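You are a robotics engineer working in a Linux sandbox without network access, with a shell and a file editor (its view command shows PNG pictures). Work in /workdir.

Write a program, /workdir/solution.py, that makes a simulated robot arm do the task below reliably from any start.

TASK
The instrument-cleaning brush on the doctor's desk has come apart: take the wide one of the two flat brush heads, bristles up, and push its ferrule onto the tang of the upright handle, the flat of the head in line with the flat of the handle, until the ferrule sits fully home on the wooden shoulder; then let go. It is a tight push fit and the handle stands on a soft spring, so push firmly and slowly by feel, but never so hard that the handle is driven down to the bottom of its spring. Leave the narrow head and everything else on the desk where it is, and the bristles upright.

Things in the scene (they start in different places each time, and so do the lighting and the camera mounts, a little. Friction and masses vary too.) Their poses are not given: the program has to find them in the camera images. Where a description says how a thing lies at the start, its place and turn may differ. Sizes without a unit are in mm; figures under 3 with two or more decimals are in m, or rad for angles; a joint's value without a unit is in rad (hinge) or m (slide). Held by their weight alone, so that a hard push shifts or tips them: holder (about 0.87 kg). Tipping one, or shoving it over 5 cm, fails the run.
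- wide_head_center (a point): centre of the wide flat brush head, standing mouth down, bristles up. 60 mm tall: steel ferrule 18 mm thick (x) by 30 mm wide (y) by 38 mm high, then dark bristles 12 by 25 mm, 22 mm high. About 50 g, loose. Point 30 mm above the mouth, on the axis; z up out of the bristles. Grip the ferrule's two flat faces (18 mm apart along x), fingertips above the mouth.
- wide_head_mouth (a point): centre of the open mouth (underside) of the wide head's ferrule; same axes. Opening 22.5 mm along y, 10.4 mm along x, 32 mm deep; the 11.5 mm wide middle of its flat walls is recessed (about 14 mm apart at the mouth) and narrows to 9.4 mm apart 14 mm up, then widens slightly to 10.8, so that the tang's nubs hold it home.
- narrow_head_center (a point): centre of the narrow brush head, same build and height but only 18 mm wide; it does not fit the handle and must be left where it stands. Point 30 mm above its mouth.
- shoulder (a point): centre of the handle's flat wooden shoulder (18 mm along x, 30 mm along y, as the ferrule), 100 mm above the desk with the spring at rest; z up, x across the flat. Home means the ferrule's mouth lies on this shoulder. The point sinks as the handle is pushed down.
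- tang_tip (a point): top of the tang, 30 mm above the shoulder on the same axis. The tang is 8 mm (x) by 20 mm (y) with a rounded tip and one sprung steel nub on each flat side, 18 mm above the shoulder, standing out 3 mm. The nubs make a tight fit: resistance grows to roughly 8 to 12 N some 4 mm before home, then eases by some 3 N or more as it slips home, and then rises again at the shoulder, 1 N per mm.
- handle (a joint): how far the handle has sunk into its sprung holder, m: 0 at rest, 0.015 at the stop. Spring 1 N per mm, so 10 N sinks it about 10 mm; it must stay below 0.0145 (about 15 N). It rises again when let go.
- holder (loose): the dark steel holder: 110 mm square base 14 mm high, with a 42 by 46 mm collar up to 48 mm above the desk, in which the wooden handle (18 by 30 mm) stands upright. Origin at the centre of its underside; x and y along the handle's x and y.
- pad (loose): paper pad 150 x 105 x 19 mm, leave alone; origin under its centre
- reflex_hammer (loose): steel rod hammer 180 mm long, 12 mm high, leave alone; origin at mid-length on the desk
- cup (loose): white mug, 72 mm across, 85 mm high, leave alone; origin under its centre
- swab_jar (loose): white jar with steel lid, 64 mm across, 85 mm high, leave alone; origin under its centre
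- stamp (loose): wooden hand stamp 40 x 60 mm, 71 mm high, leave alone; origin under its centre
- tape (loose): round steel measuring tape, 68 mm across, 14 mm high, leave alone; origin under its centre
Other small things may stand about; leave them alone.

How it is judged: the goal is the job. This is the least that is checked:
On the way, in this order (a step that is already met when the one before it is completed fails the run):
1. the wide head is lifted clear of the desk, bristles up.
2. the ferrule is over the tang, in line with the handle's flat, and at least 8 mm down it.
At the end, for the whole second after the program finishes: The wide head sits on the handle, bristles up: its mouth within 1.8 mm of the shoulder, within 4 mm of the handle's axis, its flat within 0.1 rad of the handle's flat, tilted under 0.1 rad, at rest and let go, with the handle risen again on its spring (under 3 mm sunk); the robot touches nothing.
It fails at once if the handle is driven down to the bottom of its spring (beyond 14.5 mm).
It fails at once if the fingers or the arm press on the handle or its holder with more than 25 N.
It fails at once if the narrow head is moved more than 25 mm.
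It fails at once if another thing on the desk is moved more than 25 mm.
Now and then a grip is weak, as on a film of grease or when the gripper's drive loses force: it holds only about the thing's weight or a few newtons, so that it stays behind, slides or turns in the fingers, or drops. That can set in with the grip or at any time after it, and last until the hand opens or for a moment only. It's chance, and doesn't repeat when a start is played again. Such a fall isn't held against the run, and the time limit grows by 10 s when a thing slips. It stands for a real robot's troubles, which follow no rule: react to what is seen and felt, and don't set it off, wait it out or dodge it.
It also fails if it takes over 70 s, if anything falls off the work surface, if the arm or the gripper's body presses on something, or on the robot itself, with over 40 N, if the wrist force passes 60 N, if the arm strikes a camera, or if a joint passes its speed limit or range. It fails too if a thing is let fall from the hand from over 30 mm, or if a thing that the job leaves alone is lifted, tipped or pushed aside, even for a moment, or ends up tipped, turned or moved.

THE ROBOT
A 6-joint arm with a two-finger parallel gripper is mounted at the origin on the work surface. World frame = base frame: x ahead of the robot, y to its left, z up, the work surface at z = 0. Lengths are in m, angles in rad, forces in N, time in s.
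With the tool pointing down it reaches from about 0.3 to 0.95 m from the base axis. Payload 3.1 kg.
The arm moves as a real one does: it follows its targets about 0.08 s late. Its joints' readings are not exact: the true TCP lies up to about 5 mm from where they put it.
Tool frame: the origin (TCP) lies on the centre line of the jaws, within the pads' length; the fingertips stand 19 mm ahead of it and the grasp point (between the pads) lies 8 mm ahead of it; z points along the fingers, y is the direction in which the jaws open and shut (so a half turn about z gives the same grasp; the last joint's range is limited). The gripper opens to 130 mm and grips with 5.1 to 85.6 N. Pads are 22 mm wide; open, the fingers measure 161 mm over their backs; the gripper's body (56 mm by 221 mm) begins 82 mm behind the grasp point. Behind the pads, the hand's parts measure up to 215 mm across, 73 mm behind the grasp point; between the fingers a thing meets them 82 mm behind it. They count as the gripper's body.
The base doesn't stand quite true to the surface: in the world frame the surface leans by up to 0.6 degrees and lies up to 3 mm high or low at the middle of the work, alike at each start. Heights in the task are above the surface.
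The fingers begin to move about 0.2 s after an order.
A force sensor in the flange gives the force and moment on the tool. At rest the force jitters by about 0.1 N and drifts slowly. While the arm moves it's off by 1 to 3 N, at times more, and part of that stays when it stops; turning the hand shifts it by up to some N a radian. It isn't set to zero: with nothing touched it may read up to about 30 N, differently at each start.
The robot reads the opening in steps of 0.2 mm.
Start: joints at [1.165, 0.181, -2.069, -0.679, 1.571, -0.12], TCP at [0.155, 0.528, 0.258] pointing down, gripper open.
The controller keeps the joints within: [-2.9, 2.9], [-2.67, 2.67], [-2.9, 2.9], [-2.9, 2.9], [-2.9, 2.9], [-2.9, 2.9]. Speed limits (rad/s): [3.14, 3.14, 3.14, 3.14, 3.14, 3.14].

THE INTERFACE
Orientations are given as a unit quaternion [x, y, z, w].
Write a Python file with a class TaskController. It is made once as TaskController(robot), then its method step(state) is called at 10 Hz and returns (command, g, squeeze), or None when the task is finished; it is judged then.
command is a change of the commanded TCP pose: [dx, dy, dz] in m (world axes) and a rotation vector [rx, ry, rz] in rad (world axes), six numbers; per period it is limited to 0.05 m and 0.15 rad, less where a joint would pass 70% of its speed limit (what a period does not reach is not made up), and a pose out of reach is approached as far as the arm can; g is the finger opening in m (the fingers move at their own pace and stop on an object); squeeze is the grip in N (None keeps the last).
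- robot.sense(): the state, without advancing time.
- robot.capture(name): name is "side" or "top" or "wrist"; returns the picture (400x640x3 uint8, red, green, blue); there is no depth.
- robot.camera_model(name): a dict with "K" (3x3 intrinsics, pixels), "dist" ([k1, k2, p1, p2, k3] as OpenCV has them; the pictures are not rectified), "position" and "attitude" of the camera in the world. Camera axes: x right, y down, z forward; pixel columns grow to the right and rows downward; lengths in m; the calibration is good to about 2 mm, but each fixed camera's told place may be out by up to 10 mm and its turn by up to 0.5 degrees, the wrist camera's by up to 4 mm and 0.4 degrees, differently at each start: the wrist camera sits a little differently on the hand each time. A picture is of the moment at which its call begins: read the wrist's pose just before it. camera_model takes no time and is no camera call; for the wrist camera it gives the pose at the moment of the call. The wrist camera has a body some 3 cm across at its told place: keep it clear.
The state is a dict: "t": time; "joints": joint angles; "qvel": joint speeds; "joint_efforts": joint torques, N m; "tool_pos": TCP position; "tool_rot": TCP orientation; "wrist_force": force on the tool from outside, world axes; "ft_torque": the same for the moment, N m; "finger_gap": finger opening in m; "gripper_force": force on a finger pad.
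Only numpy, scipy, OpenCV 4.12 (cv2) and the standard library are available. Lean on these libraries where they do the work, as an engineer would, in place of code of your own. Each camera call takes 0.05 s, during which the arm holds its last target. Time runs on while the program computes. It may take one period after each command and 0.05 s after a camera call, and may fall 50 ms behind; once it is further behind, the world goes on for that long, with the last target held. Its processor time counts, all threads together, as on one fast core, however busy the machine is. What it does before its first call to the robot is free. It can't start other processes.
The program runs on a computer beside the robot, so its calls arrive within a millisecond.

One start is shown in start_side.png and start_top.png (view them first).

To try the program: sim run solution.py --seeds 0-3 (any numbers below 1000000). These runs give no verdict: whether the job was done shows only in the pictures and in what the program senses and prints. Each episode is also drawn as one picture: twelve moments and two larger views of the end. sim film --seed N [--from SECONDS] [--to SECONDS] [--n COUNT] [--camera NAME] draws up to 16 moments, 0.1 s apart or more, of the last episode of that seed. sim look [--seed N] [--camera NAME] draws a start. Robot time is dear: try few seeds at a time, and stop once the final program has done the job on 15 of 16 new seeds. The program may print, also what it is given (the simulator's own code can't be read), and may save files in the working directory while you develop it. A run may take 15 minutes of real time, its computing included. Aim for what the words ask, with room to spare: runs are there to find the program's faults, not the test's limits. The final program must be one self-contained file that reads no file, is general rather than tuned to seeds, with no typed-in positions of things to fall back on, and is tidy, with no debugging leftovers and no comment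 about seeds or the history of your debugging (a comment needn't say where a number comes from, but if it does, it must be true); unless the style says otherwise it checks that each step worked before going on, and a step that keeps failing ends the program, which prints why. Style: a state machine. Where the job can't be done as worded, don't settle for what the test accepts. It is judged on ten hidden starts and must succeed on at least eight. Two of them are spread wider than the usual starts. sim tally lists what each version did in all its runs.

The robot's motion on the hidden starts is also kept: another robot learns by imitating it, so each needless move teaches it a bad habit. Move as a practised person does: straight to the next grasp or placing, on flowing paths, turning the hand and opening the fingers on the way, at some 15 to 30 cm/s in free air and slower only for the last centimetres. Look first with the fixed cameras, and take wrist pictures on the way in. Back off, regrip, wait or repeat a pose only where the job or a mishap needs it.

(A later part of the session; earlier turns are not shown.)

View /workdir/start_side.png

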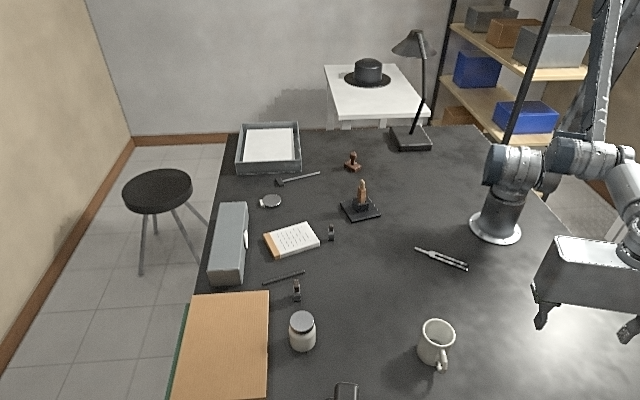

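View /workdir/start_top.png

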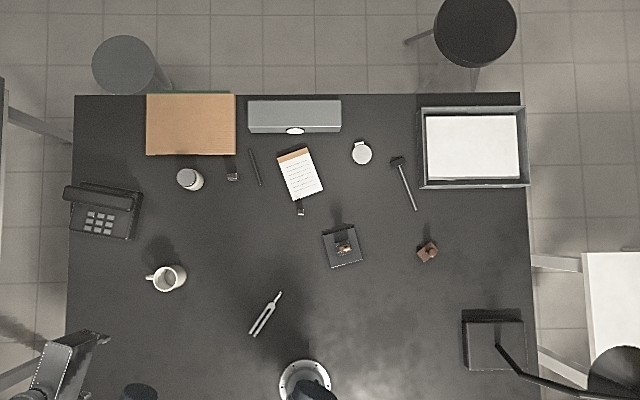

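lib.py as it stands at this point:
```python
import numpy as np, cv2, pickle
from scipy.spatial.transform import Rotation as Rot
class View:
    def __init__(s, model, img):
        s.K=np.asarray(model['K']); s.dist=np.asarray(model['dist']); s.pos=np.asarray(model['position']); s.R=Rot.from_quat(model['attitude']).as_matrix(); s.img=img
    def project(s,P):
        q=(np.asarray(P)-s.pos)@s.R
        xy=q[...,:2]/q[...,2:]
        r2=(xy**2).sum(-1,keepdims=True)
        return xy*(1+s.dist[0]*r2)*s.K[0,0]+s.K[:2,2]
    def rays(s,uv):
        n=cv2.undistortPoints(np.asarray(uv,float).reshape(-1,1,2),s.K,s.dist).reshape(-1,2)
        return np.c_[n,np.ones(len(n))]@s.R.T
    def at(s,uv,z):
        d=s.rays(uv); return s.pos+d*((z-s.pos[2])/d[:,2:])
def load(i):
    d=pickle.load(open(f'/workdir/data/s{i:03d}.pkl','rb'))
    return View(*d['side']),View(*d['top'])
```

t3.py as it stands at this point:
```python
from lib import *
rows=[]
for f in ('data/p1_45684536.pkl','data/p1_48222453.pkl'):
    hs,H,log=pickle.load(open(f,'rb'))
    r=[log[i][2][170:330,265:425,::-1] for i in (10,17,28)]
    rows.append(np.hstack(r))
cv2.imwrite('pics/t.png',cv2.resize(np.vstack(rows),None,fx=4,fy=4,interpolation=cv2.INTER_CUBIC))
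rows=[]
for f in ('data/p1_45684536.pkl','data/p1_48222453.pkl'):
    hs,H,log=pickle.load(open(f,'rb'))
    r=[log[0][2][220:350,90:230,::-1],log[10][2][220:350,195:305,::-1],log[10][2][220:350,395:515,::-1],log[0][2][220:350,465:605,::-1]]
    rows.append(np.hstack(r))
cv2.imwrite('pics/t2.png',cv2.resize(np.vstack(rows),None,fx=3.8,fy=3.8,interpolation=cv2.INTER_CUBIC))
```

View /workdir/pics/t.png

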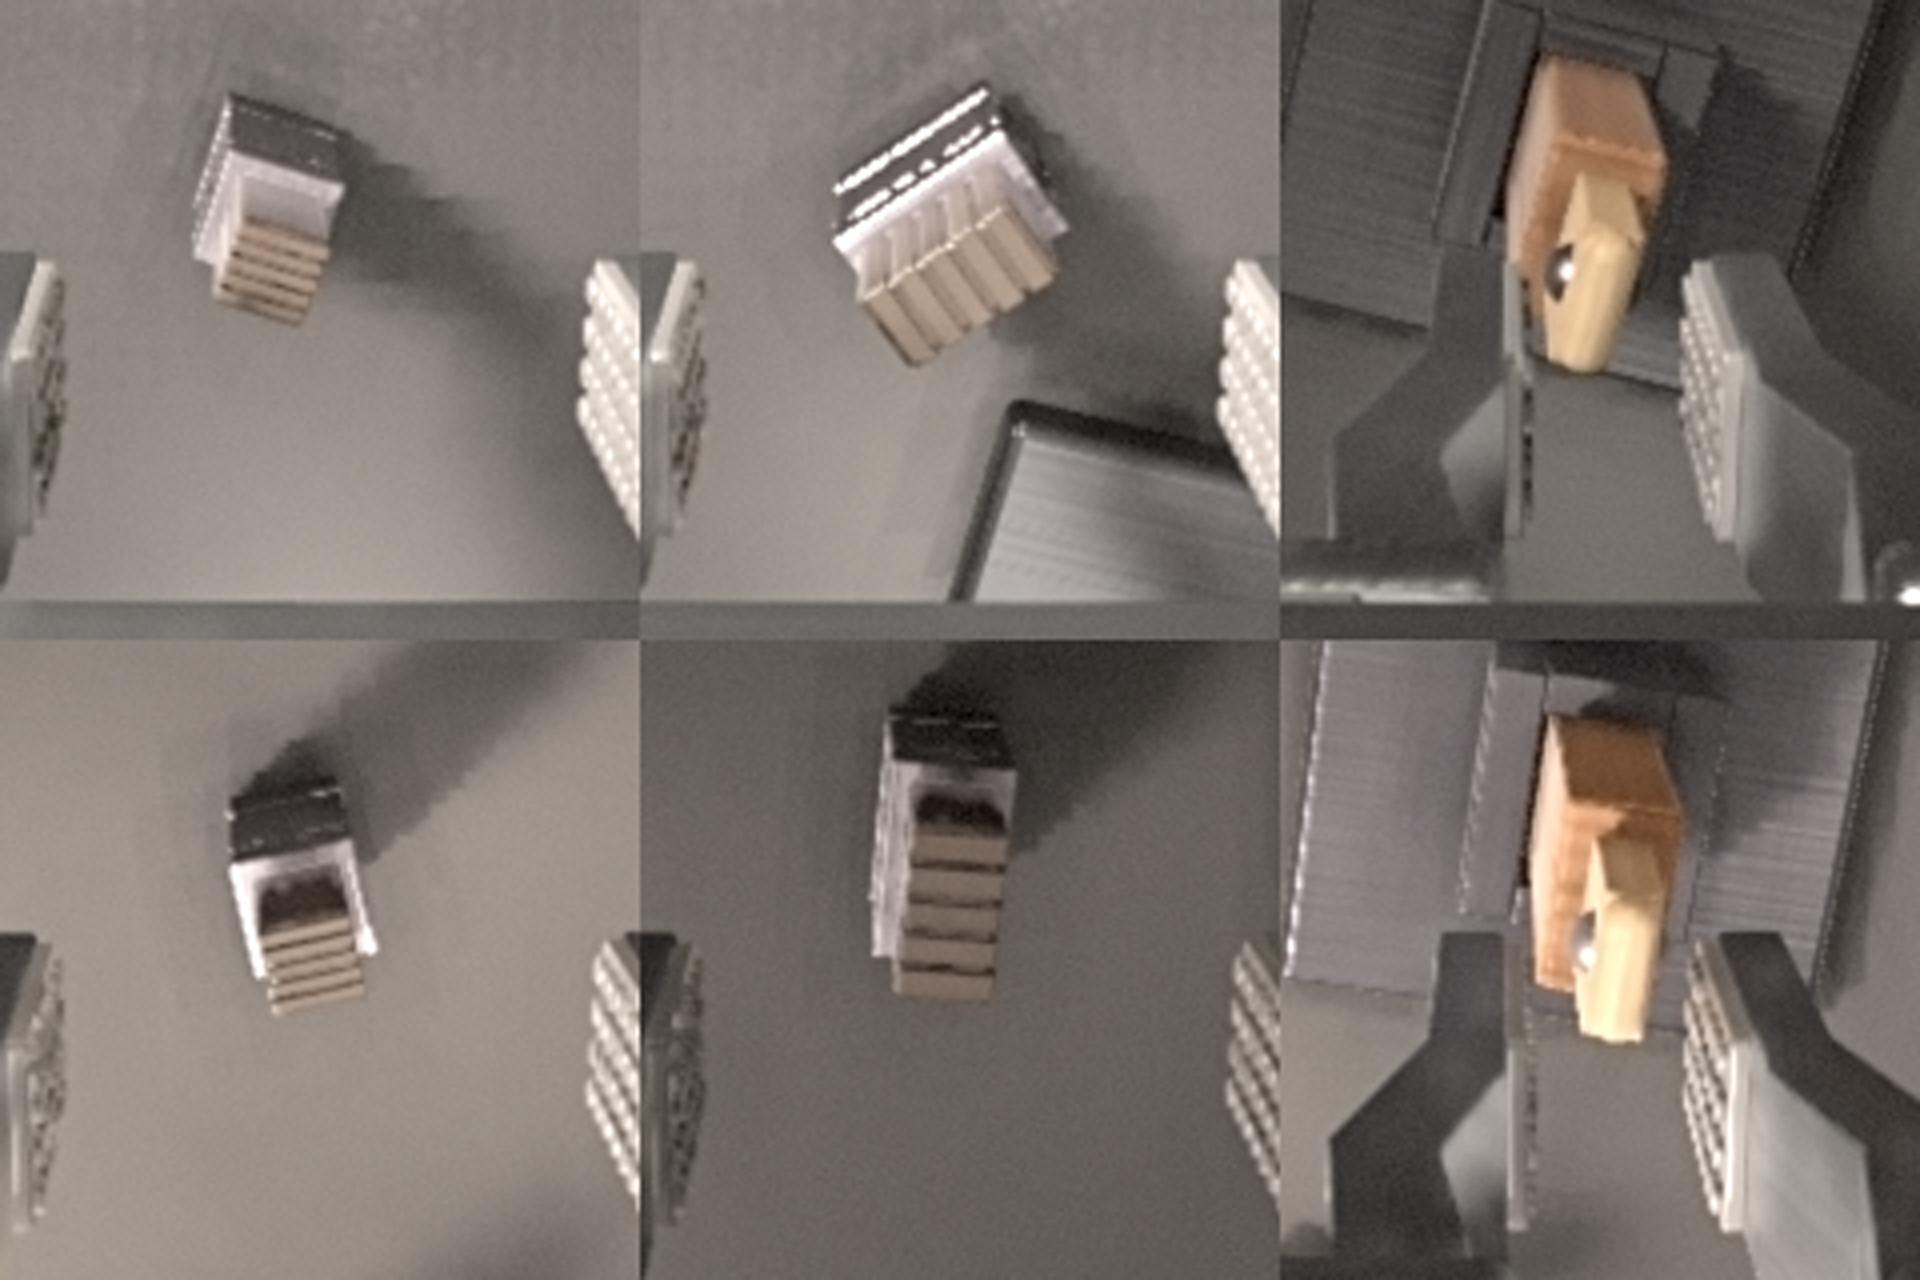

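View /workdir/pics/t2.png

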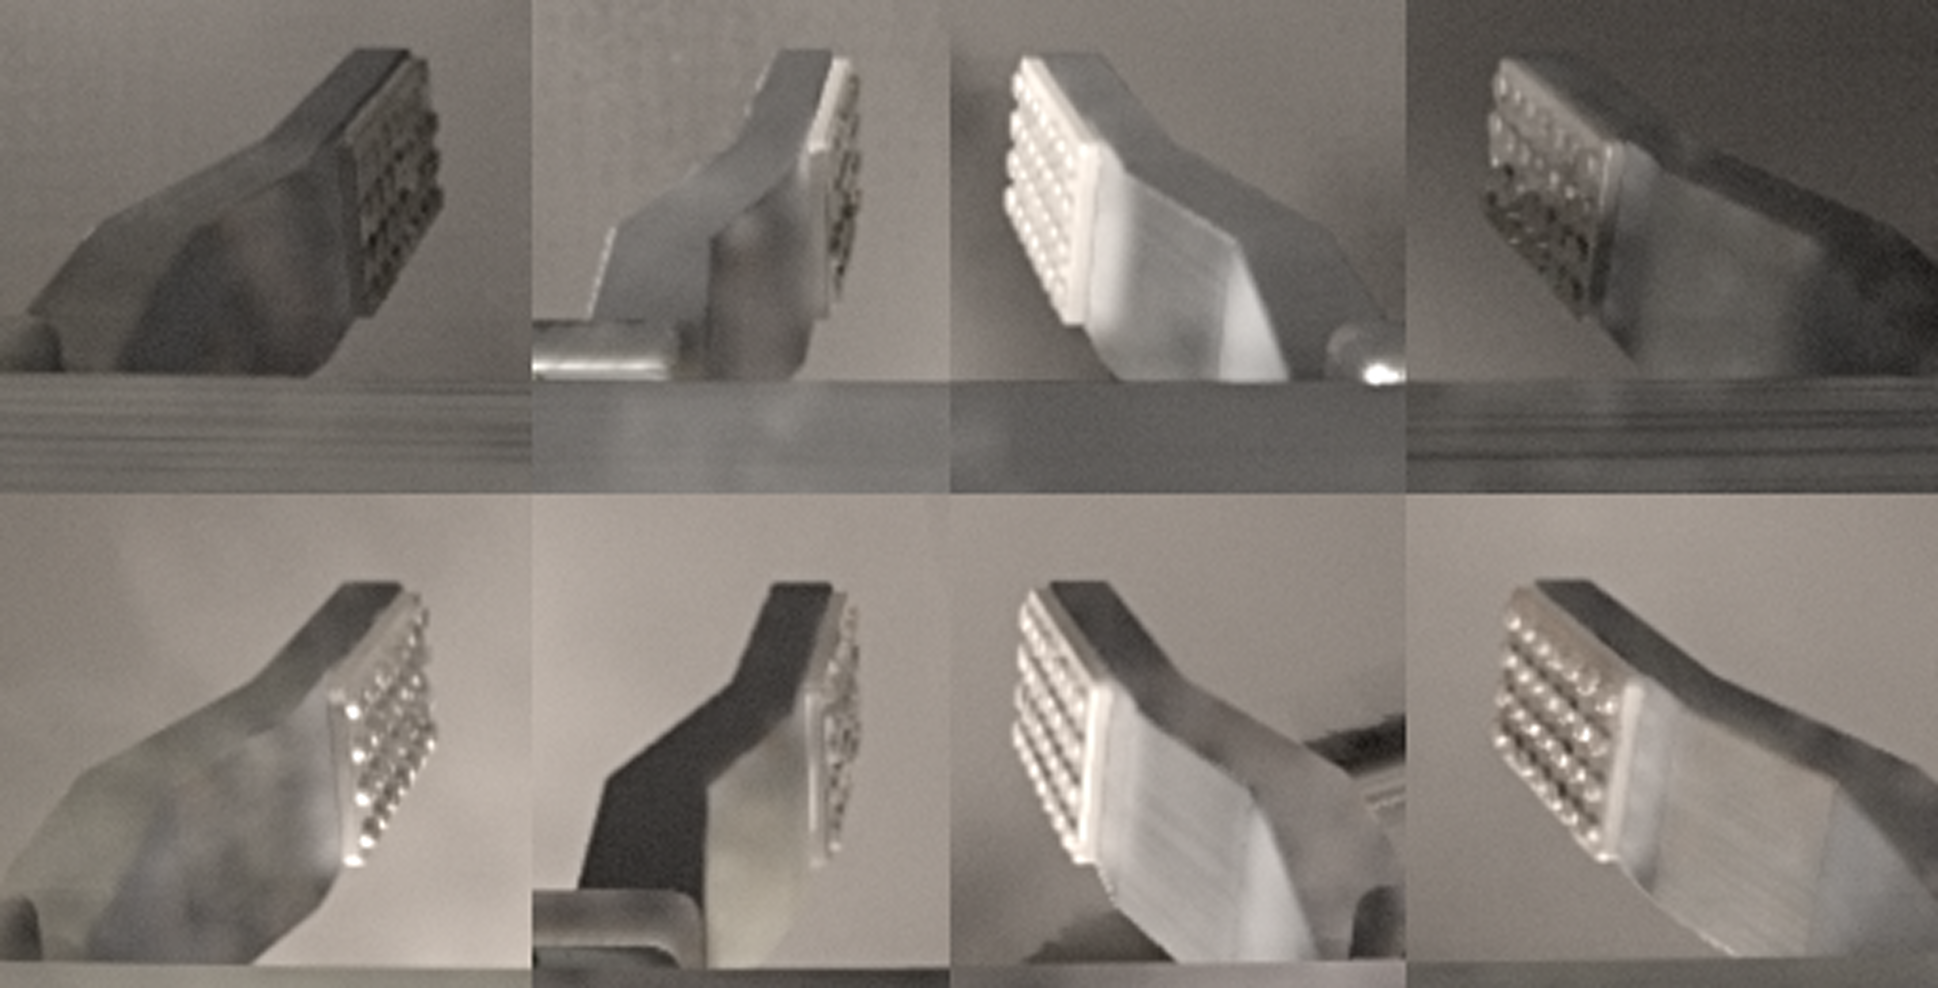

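```bash
cd /workdir; cat > t4.py <<'E'
from lib import *
from scipy.optimize import least_squares
hs,H,log=pickle.load(open('data/p1_48222453.pkl','rb'))
st,m,im=log[0]; Rt=Rot.from_quat(st['tool_rot'])
v=View(m,im); v.pos=Rt.inv().apply(v.pos-st['tool_pos']); v.R=Rt.inv().as_matrix()@v.R; p0=v.pos.copy()
print(v.R.round(3))
obs=[(-1,.1303,0,195.3,243.2),(-1,.1303,1,180.8,243.2),(-1,.1303,2,154.5,270.3),(-1,.1303,3,110.5,294),
(-1,.0599,0,273.7,243.4),(-1,.0599,1,258.2,243.4),(-1,.0599,2,248.4,269.7),(-1,.0599,3,215,294.7),(-1,.0599,4,207.6,323.7),
(1,.0599,0,421.8,243.2),(1,.0599,1,436.6,243.2),(1,.1303,0,499,242.6),(1,.1303,1,514,242.6),(1,.1303,2,545,267.6),(1,.1303,3,600,291.3)]
def f(x):
    v.pos=p0+x[:3]; pr=x[3:].reshape(-1,3); r=[]
    for s,g,k,u,w in obs:
        r+=list(v.project([pr[k,0],s*(g/2+pr[k,1]),pr[k,2]])-[u-.4,w-.4])
    r+=list((pr[:2,2]-.019)*1e4)+list((pr[:2,0]-.011)*1e4)+[(pr[4,0]-pr[3,0])*1e3]
    return r
s=least_squares(f,np.r_[0,0,0,np.tile([.011,.01,.0],5)]); print((s.x*1e3).round(1).reshape(-1,3),np.round(s.fun,1))
E
python3 t4.py
```

```text
[[-0.001 -0.968 -0.252]
 [ 1.    -0.    -0.001]
 [ 0.001 -0.252  0.968]]
[[ -1.1  -1.4   4.4]
 [ 11.    3.   19. ]
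 [ 11.    9.7  19. ]
 [ 10.5   9.9  -8.7]
 [ 11.1  17.1 -30.1]
 [ 11.1  14.8 -48.5]] [-0.4 -0.1 -0.8 -0.1  1.8 -1.1  0.2 -0.6 -0.3 -0.1  0.1 -0.2 -0.7 -0.1
 -0.1 -0.6  0.   0.  -0.7 -0.  -0.5 -0.1 -0.   0.3 -0.3  0.3  1.1  1.2
  0.1  1.2  0.  -0.   0.  -0.   0. ]
```

```bash
cd /workdir; cat > vis.py <<'E'
import itertools
from collections import namedtuple

import cv2
import numpy as np
from scipy import ndimage
from scipy.optimize import least_squares
from scipy.spatial.transform import Rotation

cv2.setNumThreads(1)

MM = 1e-3
UP = np.array([0.0, 0.0, 1.0])


# ------------------------------------------------------------------ geometry

class Pose:
    """A rigid transform: rotation matrix R, then translation p."""

    def __init__(self, p=(0, 0, 0), R=np.eye(3)):
        self.p, self.R = np.array(p, float), np.array(R, float)

    @classmethod
    def from_quat(cls, p, quat):
        return cls(p, Rotation.from_quat(quat).as_matrix())

    @classmethod
    def upright(cls, p, yaw):
        return cls(p, turn(yaw * UP))

    @property
    def yaw(self):
        return np.arctan2(-self.R[0, 1], self.R[1, 1])

    def __matmul__(self, other):
        return Pose(self.apply(other.p), self.R @ other.R)

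    def apply(self, points):
        return np.asarray(points) @ self.R.T + self.p

    def inv(self):
        return Pose(-self.R.T @ self.p, self.R.T)

    def moved(self, twist):
        """Shifted by twist[:3] and turned about its own origin by twist[3:]."""
        return Pose(self.p + twist[:3], turn(twist[3:]) @ self.R)

    def twist_to(self, other):
        return np.r_[other.p - self.p, Rotation.from_matrix(other.R @ self.R.T).as_rotvec()]


def turn(rotvec):
    return cv2.Rodrigues(np.asarray(rotvec, float))[0]


def box(x, y, z0, z1):
    """Lowest and highest corner of a box centred on the z axis, from sizes in mm."""
    return np.array([[-x / 2, -y / 2, z0], [x / 2, y / 2, z1]]) * MM


def box_edges(corners):
    points = list(itertools.product(*corners.T))
    return [(a, b) for a, b in itertools.combinations(points, 2)
            if np.count_nonzero(np.subtract(a, b)) == 1]


def hidden(points, eye, boxes):
    """Which points lie behind one of the boxes, as seen from the eye."""
    if not len(boxes):
        return np.zeros(len(points), bool)
    rays = points - eye + 1e-12
    reach = (np.asarray(boxes)[:, :, None] - eye) / rays
    enter, leave = reach.min(1).max(-1), reach.max(1).min(-1)
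    return ((enter < leave) & (enter < 1) & (leave > 0)).any(0)


class Shape:
    """Points sampled along the edges of a thing, and the boxes that can hide them."""

    def __init__(self, boxes, edges=None, spacing=2.5 * MM):
        if edges is None:
            edges = [edge for corners in boxes for edge in box_edges(corners)]
        points, tangents = [], []
        for a, b in np.array(edges):
            length = np.linalg.norm(b - a)
            count = int(np.clip(round(length / spacing), 2, 16))
            points += list(a + np.outer((np.arange(count) + 1) / (count + 1), b - a))
            tangents += [(b - a) / length] * count
        self.points, self.tangents = np.array(points), np.array(tangents)
        self.boxes = [corners + np.array([[0.1], [-0.1]]) * MM for corners in boxes]


def head_boxes(width):
    return [box(18, width, 0, 38), box(12, width - 5, 38, 60)]


def finger_boxes(gap):
    """The space the fingers take up, in the tool frame."""
    parts = np.array([[[-12, 0.5, -10], [12, 11, 20]], [[-12, 3, -60], [12, 19, -10]]]) * MM
    parts[..., 1] += gap / 2
    return list(parts) + list(parts[:, ::-1] * [-1, -1, -1] * [1, 1, -1])


def finger_shape(gap):
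    """The outline of the fingers' faces that the wrist camera sees, in the tool frame."""
    outline = np.array([[11, 3, -4], [11, 3, 19], [11, 9.7, 19], [11, 9.7, -8.7], [11, 17, -30]]) * MM
    outline[:, 1] += gap / 2
    edges = [edge for line in (outline, outline * [1, -1, 1]) for edge in zip(line, line[1:])]
    edges += [edges[1], edges[5]] * 2
    return Shape([], edges)


WIDE = Shape(head_boxes(30))
NARROW = Shape(head_boxes(18))
HANDLE = Shape([box(110, 110, 0, 14), box(42, 46, 14, 48), box(18, 30, 48, 100), box(8, 20, 100, 124)])


# -------------------------------------------------------------------- vision

class View:
    """A picture and the camera that took it."""

    def __init__(self, image, model, camera):
        self.image, self.camera = image, camera
        self.K, self.dist = np.asarray(model["K"]), np.asarray(model["dist"])
        self.last_row = image.shape[0] - 6
        self.blockers = []
        smooth = cv2.GaussianBlur(np.sqrt(image.astype(np.float32) + 10), (0, 0), 0.7)
        self.smooth = cv2.transform(smooth, 20 * np.array([[0.33, 0.34, 0.33], [1.0, 0.0, -1.0]]))

    def project(self, points):
        local = (np.asarray(points) - self.camera.p) @ self.camera.R
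        xy = local[..., :2] / local[..., 2:]
        r2 = (xy ** 2).sum(-1, keepdims=True)
        radial = 1 + r2 * (self.dist[0] + r2 * (self.dist[1] + r2 * self.dist[4]))
        return xy * radial * np.diag(self.K)[:2] + self.K[:2, 2]

    def on_plane(self, pixel, height):
        xy = cv2.undistortPoints(np.reshape(pixel, (1, 1, 2)).astype(float), self.K, self.dist)
        ray = self.camera.R @ np.r_[xy.ravel(), 1]
        return self.camera.p + ray * (height - self.camera.p[2]) / ray[2]

    def edges(self, shape, pose):
        """The shape's edge points in sight: points, pixels, edge normals and the share not blocked."""
        facing = ~hidden(shape.points, pose.inv().apply(self.camera.p), shape.boxes)
        points, tangents = shape.points[facing], shape.tangents[facing]
        world = pose.apply(points)
        pixels = self.project(world)
        along = self.project(pose.apply(points + MM * tangents)) - pixels
        length = np.linalg.norm(along, axis=1)
        seen = (pixels > 5).all(1) & (pixels < [self.image.shape[1] - 6, self.last_row]).all(1)
        for frame, boxes in self.blockers:
            local = frame.inv()
            seen &= ~hidden(local.apply(world), local.apply(self.camera.p), boxes)
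        share = seen.mean()
        seen &= length > 0.15 * length.max()
        normals = along[seen] @ [[0, 1], [-1, 0]] / length[seen, None]
        return points[seen], pixels[seen], normals, share

    def contrast(self, pixels, normals, offsets):
        """Edge strength across each point's edge, at the given offsets along its normal."""
        steps = np.r_[offsets[0] - 0.5, offsets, offsets[-1] + 0.5]
        spots = pixels[:, None] + steps[:, None] * normals[:, None]
        along = (normals @ [[0, 1], [-1, 0]])[:, None]
        profile = sum(cv2.remap(self.smooth, (spots + k * along).astype(np.float32), None, cv2.INTER_LINEAR)
                      for k in (-1.2, 0, 1.2)) / 3
        return np.linalg.norm(profile[:, 2:] - profile[:, :-2], axis=-1)


def saturate(strength):
    return strength ** 2 / (strength ** 2 + 3.5 ** 2)


Match = namedtuple("Match", "score pose")


def search(view, shape, poses, radius, zoom=1):
    """For each pose, slide the shape's edges over the picture by up to radius pixels: the best matches."""
    outlines = [view.edges(shape, pose) for pose in poses]
    pixels = np.vstack([outline[1] for outline in outlines])
    if not len(pixels):
        return [Match(0.0, pose) for pose in poses]
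    corner = np.floor(pixels.min(0)) - radius - 2
    size = ((pixels.max(0) - corner + radius + 3) * zoom).astype(int)
    patch = cv2.warpAffine(view.smooth, np.c_[np.eye(2) / zoom, corner], tuple(size),
                           flags=cv2.INTER_LINEAR | cv2.WARP_INVERSE_MAP, borderMode=cv2.BORDER_REPLICATE)
    gx, gy = (cv2.Sobel(patch, -1, *order, scale=zoom / 8) for order in ((1, 0), (0, 1)))
    xx, xy, yy = (cv2.GaussianBlur((a * b).sum(-1), (0, 0), 0.6) for a, b in ((gx, gx), (gx, gy), (gy, gy)))
    layers = []
    for angle in np.arange(12) * np.pi / 12:
        c, s = np.float32(np.cos(angle)), np.float32(np.sin(angle))
        across = c * c * xx + 2 * c * s * xy + s * s * yy
        layers.append(across / (across + 2 * (xx + yy - across) + 3.5 ** 2))
    reach = int(radius * zoom)
    windows = np.lib.stride_tricks.sliding_window_view(np.array(layers), (2 * reach + 1,) * 2, (1, 2))
    matches = []
    for pose, (points, pixels, normals, _) in zip(poses, outlines):
        if len(points) < 8:
            matches.append(Match(0.0, pose))
            continue
        column, row = np.round((pixels - corner) * zoom).astype(int).T - reach
        layer = np.round(np.arctan2(normals[:, 1], normals[:, 0]) * 12 / np.pi).astype(int) % 12
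        scores = windows[layer, row, column].mean(0)
        _, best, _, where = cv2.minMaxLoc(scores)
        middle = pose.apply(points.mean(0))
        found = view.on_plane(view.project(middle) + (np.array(where) - reach) / zoom, middle[2])
        matches.append(Match(best, Pose(pose.p + found - middle, pose.R)))
    return matches


def best(matches):
    return max(matches, key=lambda match: match.score)


def refine(sightings, pose, spread, prior=None, windows=(3.0, 2.0, 1.5)):
    """Fit a pose to the edges in (view, shape) pairs; spread is the prior's uncertainty per twist axis."""
    prior = prior or pose
    twist, score = prior.twist_to(pose), 0.0
    for window in windows:
        offsets = np.arange(-window, window + 0.1, 0.5)
        pose, found, strengths = prior.moved(twist), [], []
        for view, shape in sightings:
            points, pixels, normals, _ = view.edges(shape, pose)
            if len(points) < 8:
                continue
            strength = view.contrast(pixels, normals, offsets)
            inner = strength[:, 1:-1]
            is_peak = (inner >= strength[:, :-2]) & (inner > strength[:, 2:])
            merit = is_peak * np.sqrt(inner) * np.exp(-0.5 * (offsets[1:-1] / window) ** 2)
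            rows, peak = np.arange(len(points)), merit.argmax(1) + 1
            before, at, after = (strength[rows, peak + k] for k in (-1, 0, 1))
            shift = offsets[peak] + 0.25 * np.clip((after - before) / (2 * at - before - after + 1e-6), -1, 1)
            weight = saturate(at) * is_peak.any(1)
            found.append((view, points, pixels + shift[:, None] * normals, normals * np.sqrt(weight)[:, None]))
            strengths.append(weight * np.exp(-0.5 * shift ** 2))
        if not found:
            break

        def residuals(scaled):
            trial = prior.moved(scaled * spread)
            misses = np.concatenate([((view.project(trial.apply(points)) - targets) * normals).sum(1)
                                     for view, points, targets, normals in found])
            return np.r_[0.5 * misses / np.sqrt(1 + np.abs(misses) / 0.7), scaled]

        twist = least_squares(residuals, twist / spread, method="lm", xtol=1e-3, ftol=1e-3).x * spread
        score = np.concatenate(strengths).mean()
    return Match(score, prior.moved(twist))
E
cat > dbg.py <<'E'
from vis import *
import pickle,time
def wview(rec,shift=np.zeros(3),tool_frame=False):
    st,m,im=rec[:3]; tool=Pose.from_quat(st['tool_pos'],st['tool_rot'])
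    cam=tool.inv()@Pose.from_quat(m['position'],m['attitude']); cam.p+=shift
    if tool_frame: tool=Pose()
    v=View(im,m,tool@cam); v.last_row=310; v.blockers=[(tool,finger_boxes(st['finger_gap']))]; v.tool=tool
    return v
def draw(v,shape,pose,half=60,z=4,txt='',c=None):
    _,px,n,_=v.edges(shape,pose)
    if c is None: c=px.mean(0) if len(px) else v.project(pose.p)
    c=np.round(c)-half
    im=cv2.warpAffine(np.ascontiguousarray(v.image[...,::-1]),np.c_[np.eye(2)/z,c],(int(2*half*z),)*2,flags=cv2.INTER_CUBIC|cv2.WARP_INVERSE_MAP)
    for p in (px-c)*z: cv2.circle(im,tuple((p*16).round().astype(int)),16,(0,255,0),-1,cv2.LINE_AA,4)
    cv2.putText(im,txt,(3,14),0,.45,(0,255,255))
    return im
def grid(ims,n,f='pics/t.png'):
    ims=ims+[ims[0]*0]*(-len(ims)%n)
    cv2.imwrite(f,np.vstack([np.hstack(ims[i:i+n]) for i in range(0,len(ims),n)]))
np.set_printoptions(suppress=True,linewidth=170)
E
cat > t5.py <<'E'
from dbg import *
ims=[]
for f in ('data/p1_45684536.pkl','data/p1_48222453.pkl'):
    hs,H,log=pickle.load(open(f,'rb'))
    vs=[]
    for i in (0,3,6,10,17,28):
        v=wview(log[i],tool_frame=True); v.blockers=[]; sh=finger_shape(log[i][0]['finger_gap']); vs.append((v,sh))
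        t=time.process_time()
        m=best(search(v,sh,[Pose([0,0,z]) for z in (-.004,-.002,0,.002,.004)],14))
        m2=refine([(v,sh)],m.pose,np.array([.004]*3+[.003]*3),Pose())
        print('fing',i,round(m.score,2),round(m2.score,2),(m2.pose.p*1e3).round(1),time.process_time()-t)
    m2=refine(vs,m2.pose,np.array([.004]*3+[.003]*3),Pose()); print(m2.pose.p*1e3); shift=-m2.pose.p
    ims.append(draw(*vs[3],m2.pose,120,2))
    for h,idx in ((hs[0],(8,10,12,13)),(hs[1],(15,17,19,21))):
      for i in idx:
        v=wview(log[i],shift); r=[]
        t=time.process_time()
        for sh in (WIDE,NARROW):
            m=best(search(v,sh,[Pose.upright([*h[:2],0],y) for y in np.arange(-90,90,7.5)*np.pi/180],28))
            m2=refine([(v,sh)],m.pose,np.array([.005,.005,.004,.005,.005,.2]))
            r.append((m2.score,sh,m2.pose)); print(i,round(m.score,2),round(m2.score,2),(m2.pose.p*1e3).round(1),round(m2.pose.yaw,3),end=' | ')
        print(round(time.process_time()-t,3))
        if i==idx[1]: ims.append(draw(v,*max(r,key=lambda a:a[0])[1:]))
    for i in (25,26,27,28):
        v=wview(log[i],shift);t=time.process_time()
        m=best(search(v,HANDLE,[Pose.upright([*H[:2],0],y) for y in np.arange(-90,90,3)*np.pi/180],22))
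        m2=refine([(v,HANDLE)],m.pose,np.array([.005,.005,.004,.005,.005,.2]))
        print('H',i,round(m.score,2),round(m2.score,2),(m2.pose.apply([0,0,.1])*1e3).round(1),round(m2.pose.yaw,3),round(time.process_time()-t,3))
    ims.append(draw(v,HANDLE,m2.pose,80,3))
grid(ims,4)
E
OMP_NUM_THREADS=1 python3 t5.py
```

View /workdir/pics/t.png

```text
fing 0 0.61 0.59 [4.  1.1 1.1] 0.01166712000000003
fing 3 0.6 0.66 [3.5 1.2 2.6] 0.007315470000000046
fing 6 0.55 0.63 [3.4 1.2 2.8] 0.008253270000000035
fing 10 0.62 0.63 [4.1 1.5 0.7] 0.008188200000000034
fing 17 0.68 0.72 [3.8 1.3 1.6] 0.007792450000000006
fing 28 0.65 0.63 [ 4.4  1.4 -0. ] 0.00723995999999999
[4.00065473 1.42840926 1.03378764]
8 0.51 0.58 [456.1 264.2   1.6] 1.268 | 8 0.63 0.76 [450.3 265.8   0.6] 1.26 | 0.034
10 0.54 0.62 [456.  264.2   1.8] 1.245 | 10 0.65 0.78 [450.2 265.5  -0.6] 1.242 | 0.034
12 0.56 0.6 [456.  264.1  -0.3] 1.269 | 12 0.66 0.8 [450.2 265.8  -0.5] 1.264 | 0.033
13 0.63 0.5 [454.2 261.    0.2] 1.018 | 13 0.83 0.81 [450.3 265.8  -0.4] 1.269 | 0.03
15 0.61 0.65 [424.9  71.7   0.9] -0.987 | 15 0.55 0.62 [429.5  75.7   1.8] -0.995 | 0.036
17 0.59 0.56 [425.   71.2   0.6] -1.017 | 17 0.52 0.53 [428.8  74.3  -0.1] 0.53 | 0.035
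19 0.59 0.6 [424.9  70.4  -0.6] -1.006 | 19 0.51 0.55 [430.   73.6  -0. ] 0.547 | 0.035
21 0.59 0.66 [424.6  70.9   0.3] -1.028 | 21 0.53 0.62 [429.7  74.2  -0. ] 0.536 | 0.034
H 25 0.66 0.58 [477.9 -38.9  95.6] -0.249 0.056
H 26 0.68 0.59 [476.3 -38.3  97.9] -0.255 0.058
H 27 0.66 0.62 [476.2 -38.6  96.6] -0.259 0.058
H 28 0.66 0.61 [476.2 -38.5  96.9] -0.258 0.058
fing 0 0.9 0.87 [ 0.8  1.6 -3.1] 0.008848859999999847
fing 3 0.89 0.9 [ 1.   1.5 -3.5] 0.006751289999999965
fing 6 0.88 0.88 [ 1.   1.6 -3.5] 0.007046619999999892
fing 10 0.89 0.89 [ 0.9  1.6 -3.5] 0.00708300999999989
fing 17 0.79 0.83 [ 0.9  1.5 -3.4] 0.0070623699999998735
fing 28 0.9 0.92 [ 1.1  1.5 -3.6] 0.0068319700000001315
[ 1.00646901  1.52233725 -3.73547539]
8 0.56 0.58 [556.5 197.7   0.2] 0.223 | 8 0.73 0.8 [555.  203.3  -0.5] -1.377 | 0.035
10 0.55 0.59 [555.6 197.    0. ] 0.15 | 10 0.73 0.79 [555.2 203.1  -0.8] -1.34 | 0.032
12 0.49 0.52 [556.3 197.6   0. ] 0.213 | 12 0.68 0.73 [555.  203.   -1.3] -1.366 | 0.034
13 0.53 0.43 [560.4 204.3   0.6] -1.356 | 13 0.81 0.62 [554.4 203.2   0.8] -1.351 | 0.032
15 0.64 0.7 [543.2  69.4  -1.4] -0.103 | 15 0.68 0.63 [543.7  74.3  -0.4] 1.404 | 0.036
17 0.65 0.71 [543.2  69.7  -0.8] -0.102 | 17 0.71 0.65 [543.6  74.3   0.7] 1.419 | 0.036
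19 0.62 0.65 [543.2  69.4  -0.6] -0.103 | 19 0.66 0.57 [543.8  75.5   0.1] 1.445 | 0.036
21 0.66 0.69 [543.1  69.3  -0.4] -0.111 | 21 0.71 0.59 [542.5  68.1   0.9] -0.08 | 0.035
H 25 0.7 0.75 [ 480.3 -165.2   95.2] -0.145 0.048
H 26 0.67 0.63 [ 479.4 -164.6   96.7] -0.17 0.059
H 27 0.66 0.61 [ 479.5 -164.8   95.2] -0.166 0.06
H 28 0.67 0.62 [ 479.6 -164.7   94.9] -0.161 0.061
```

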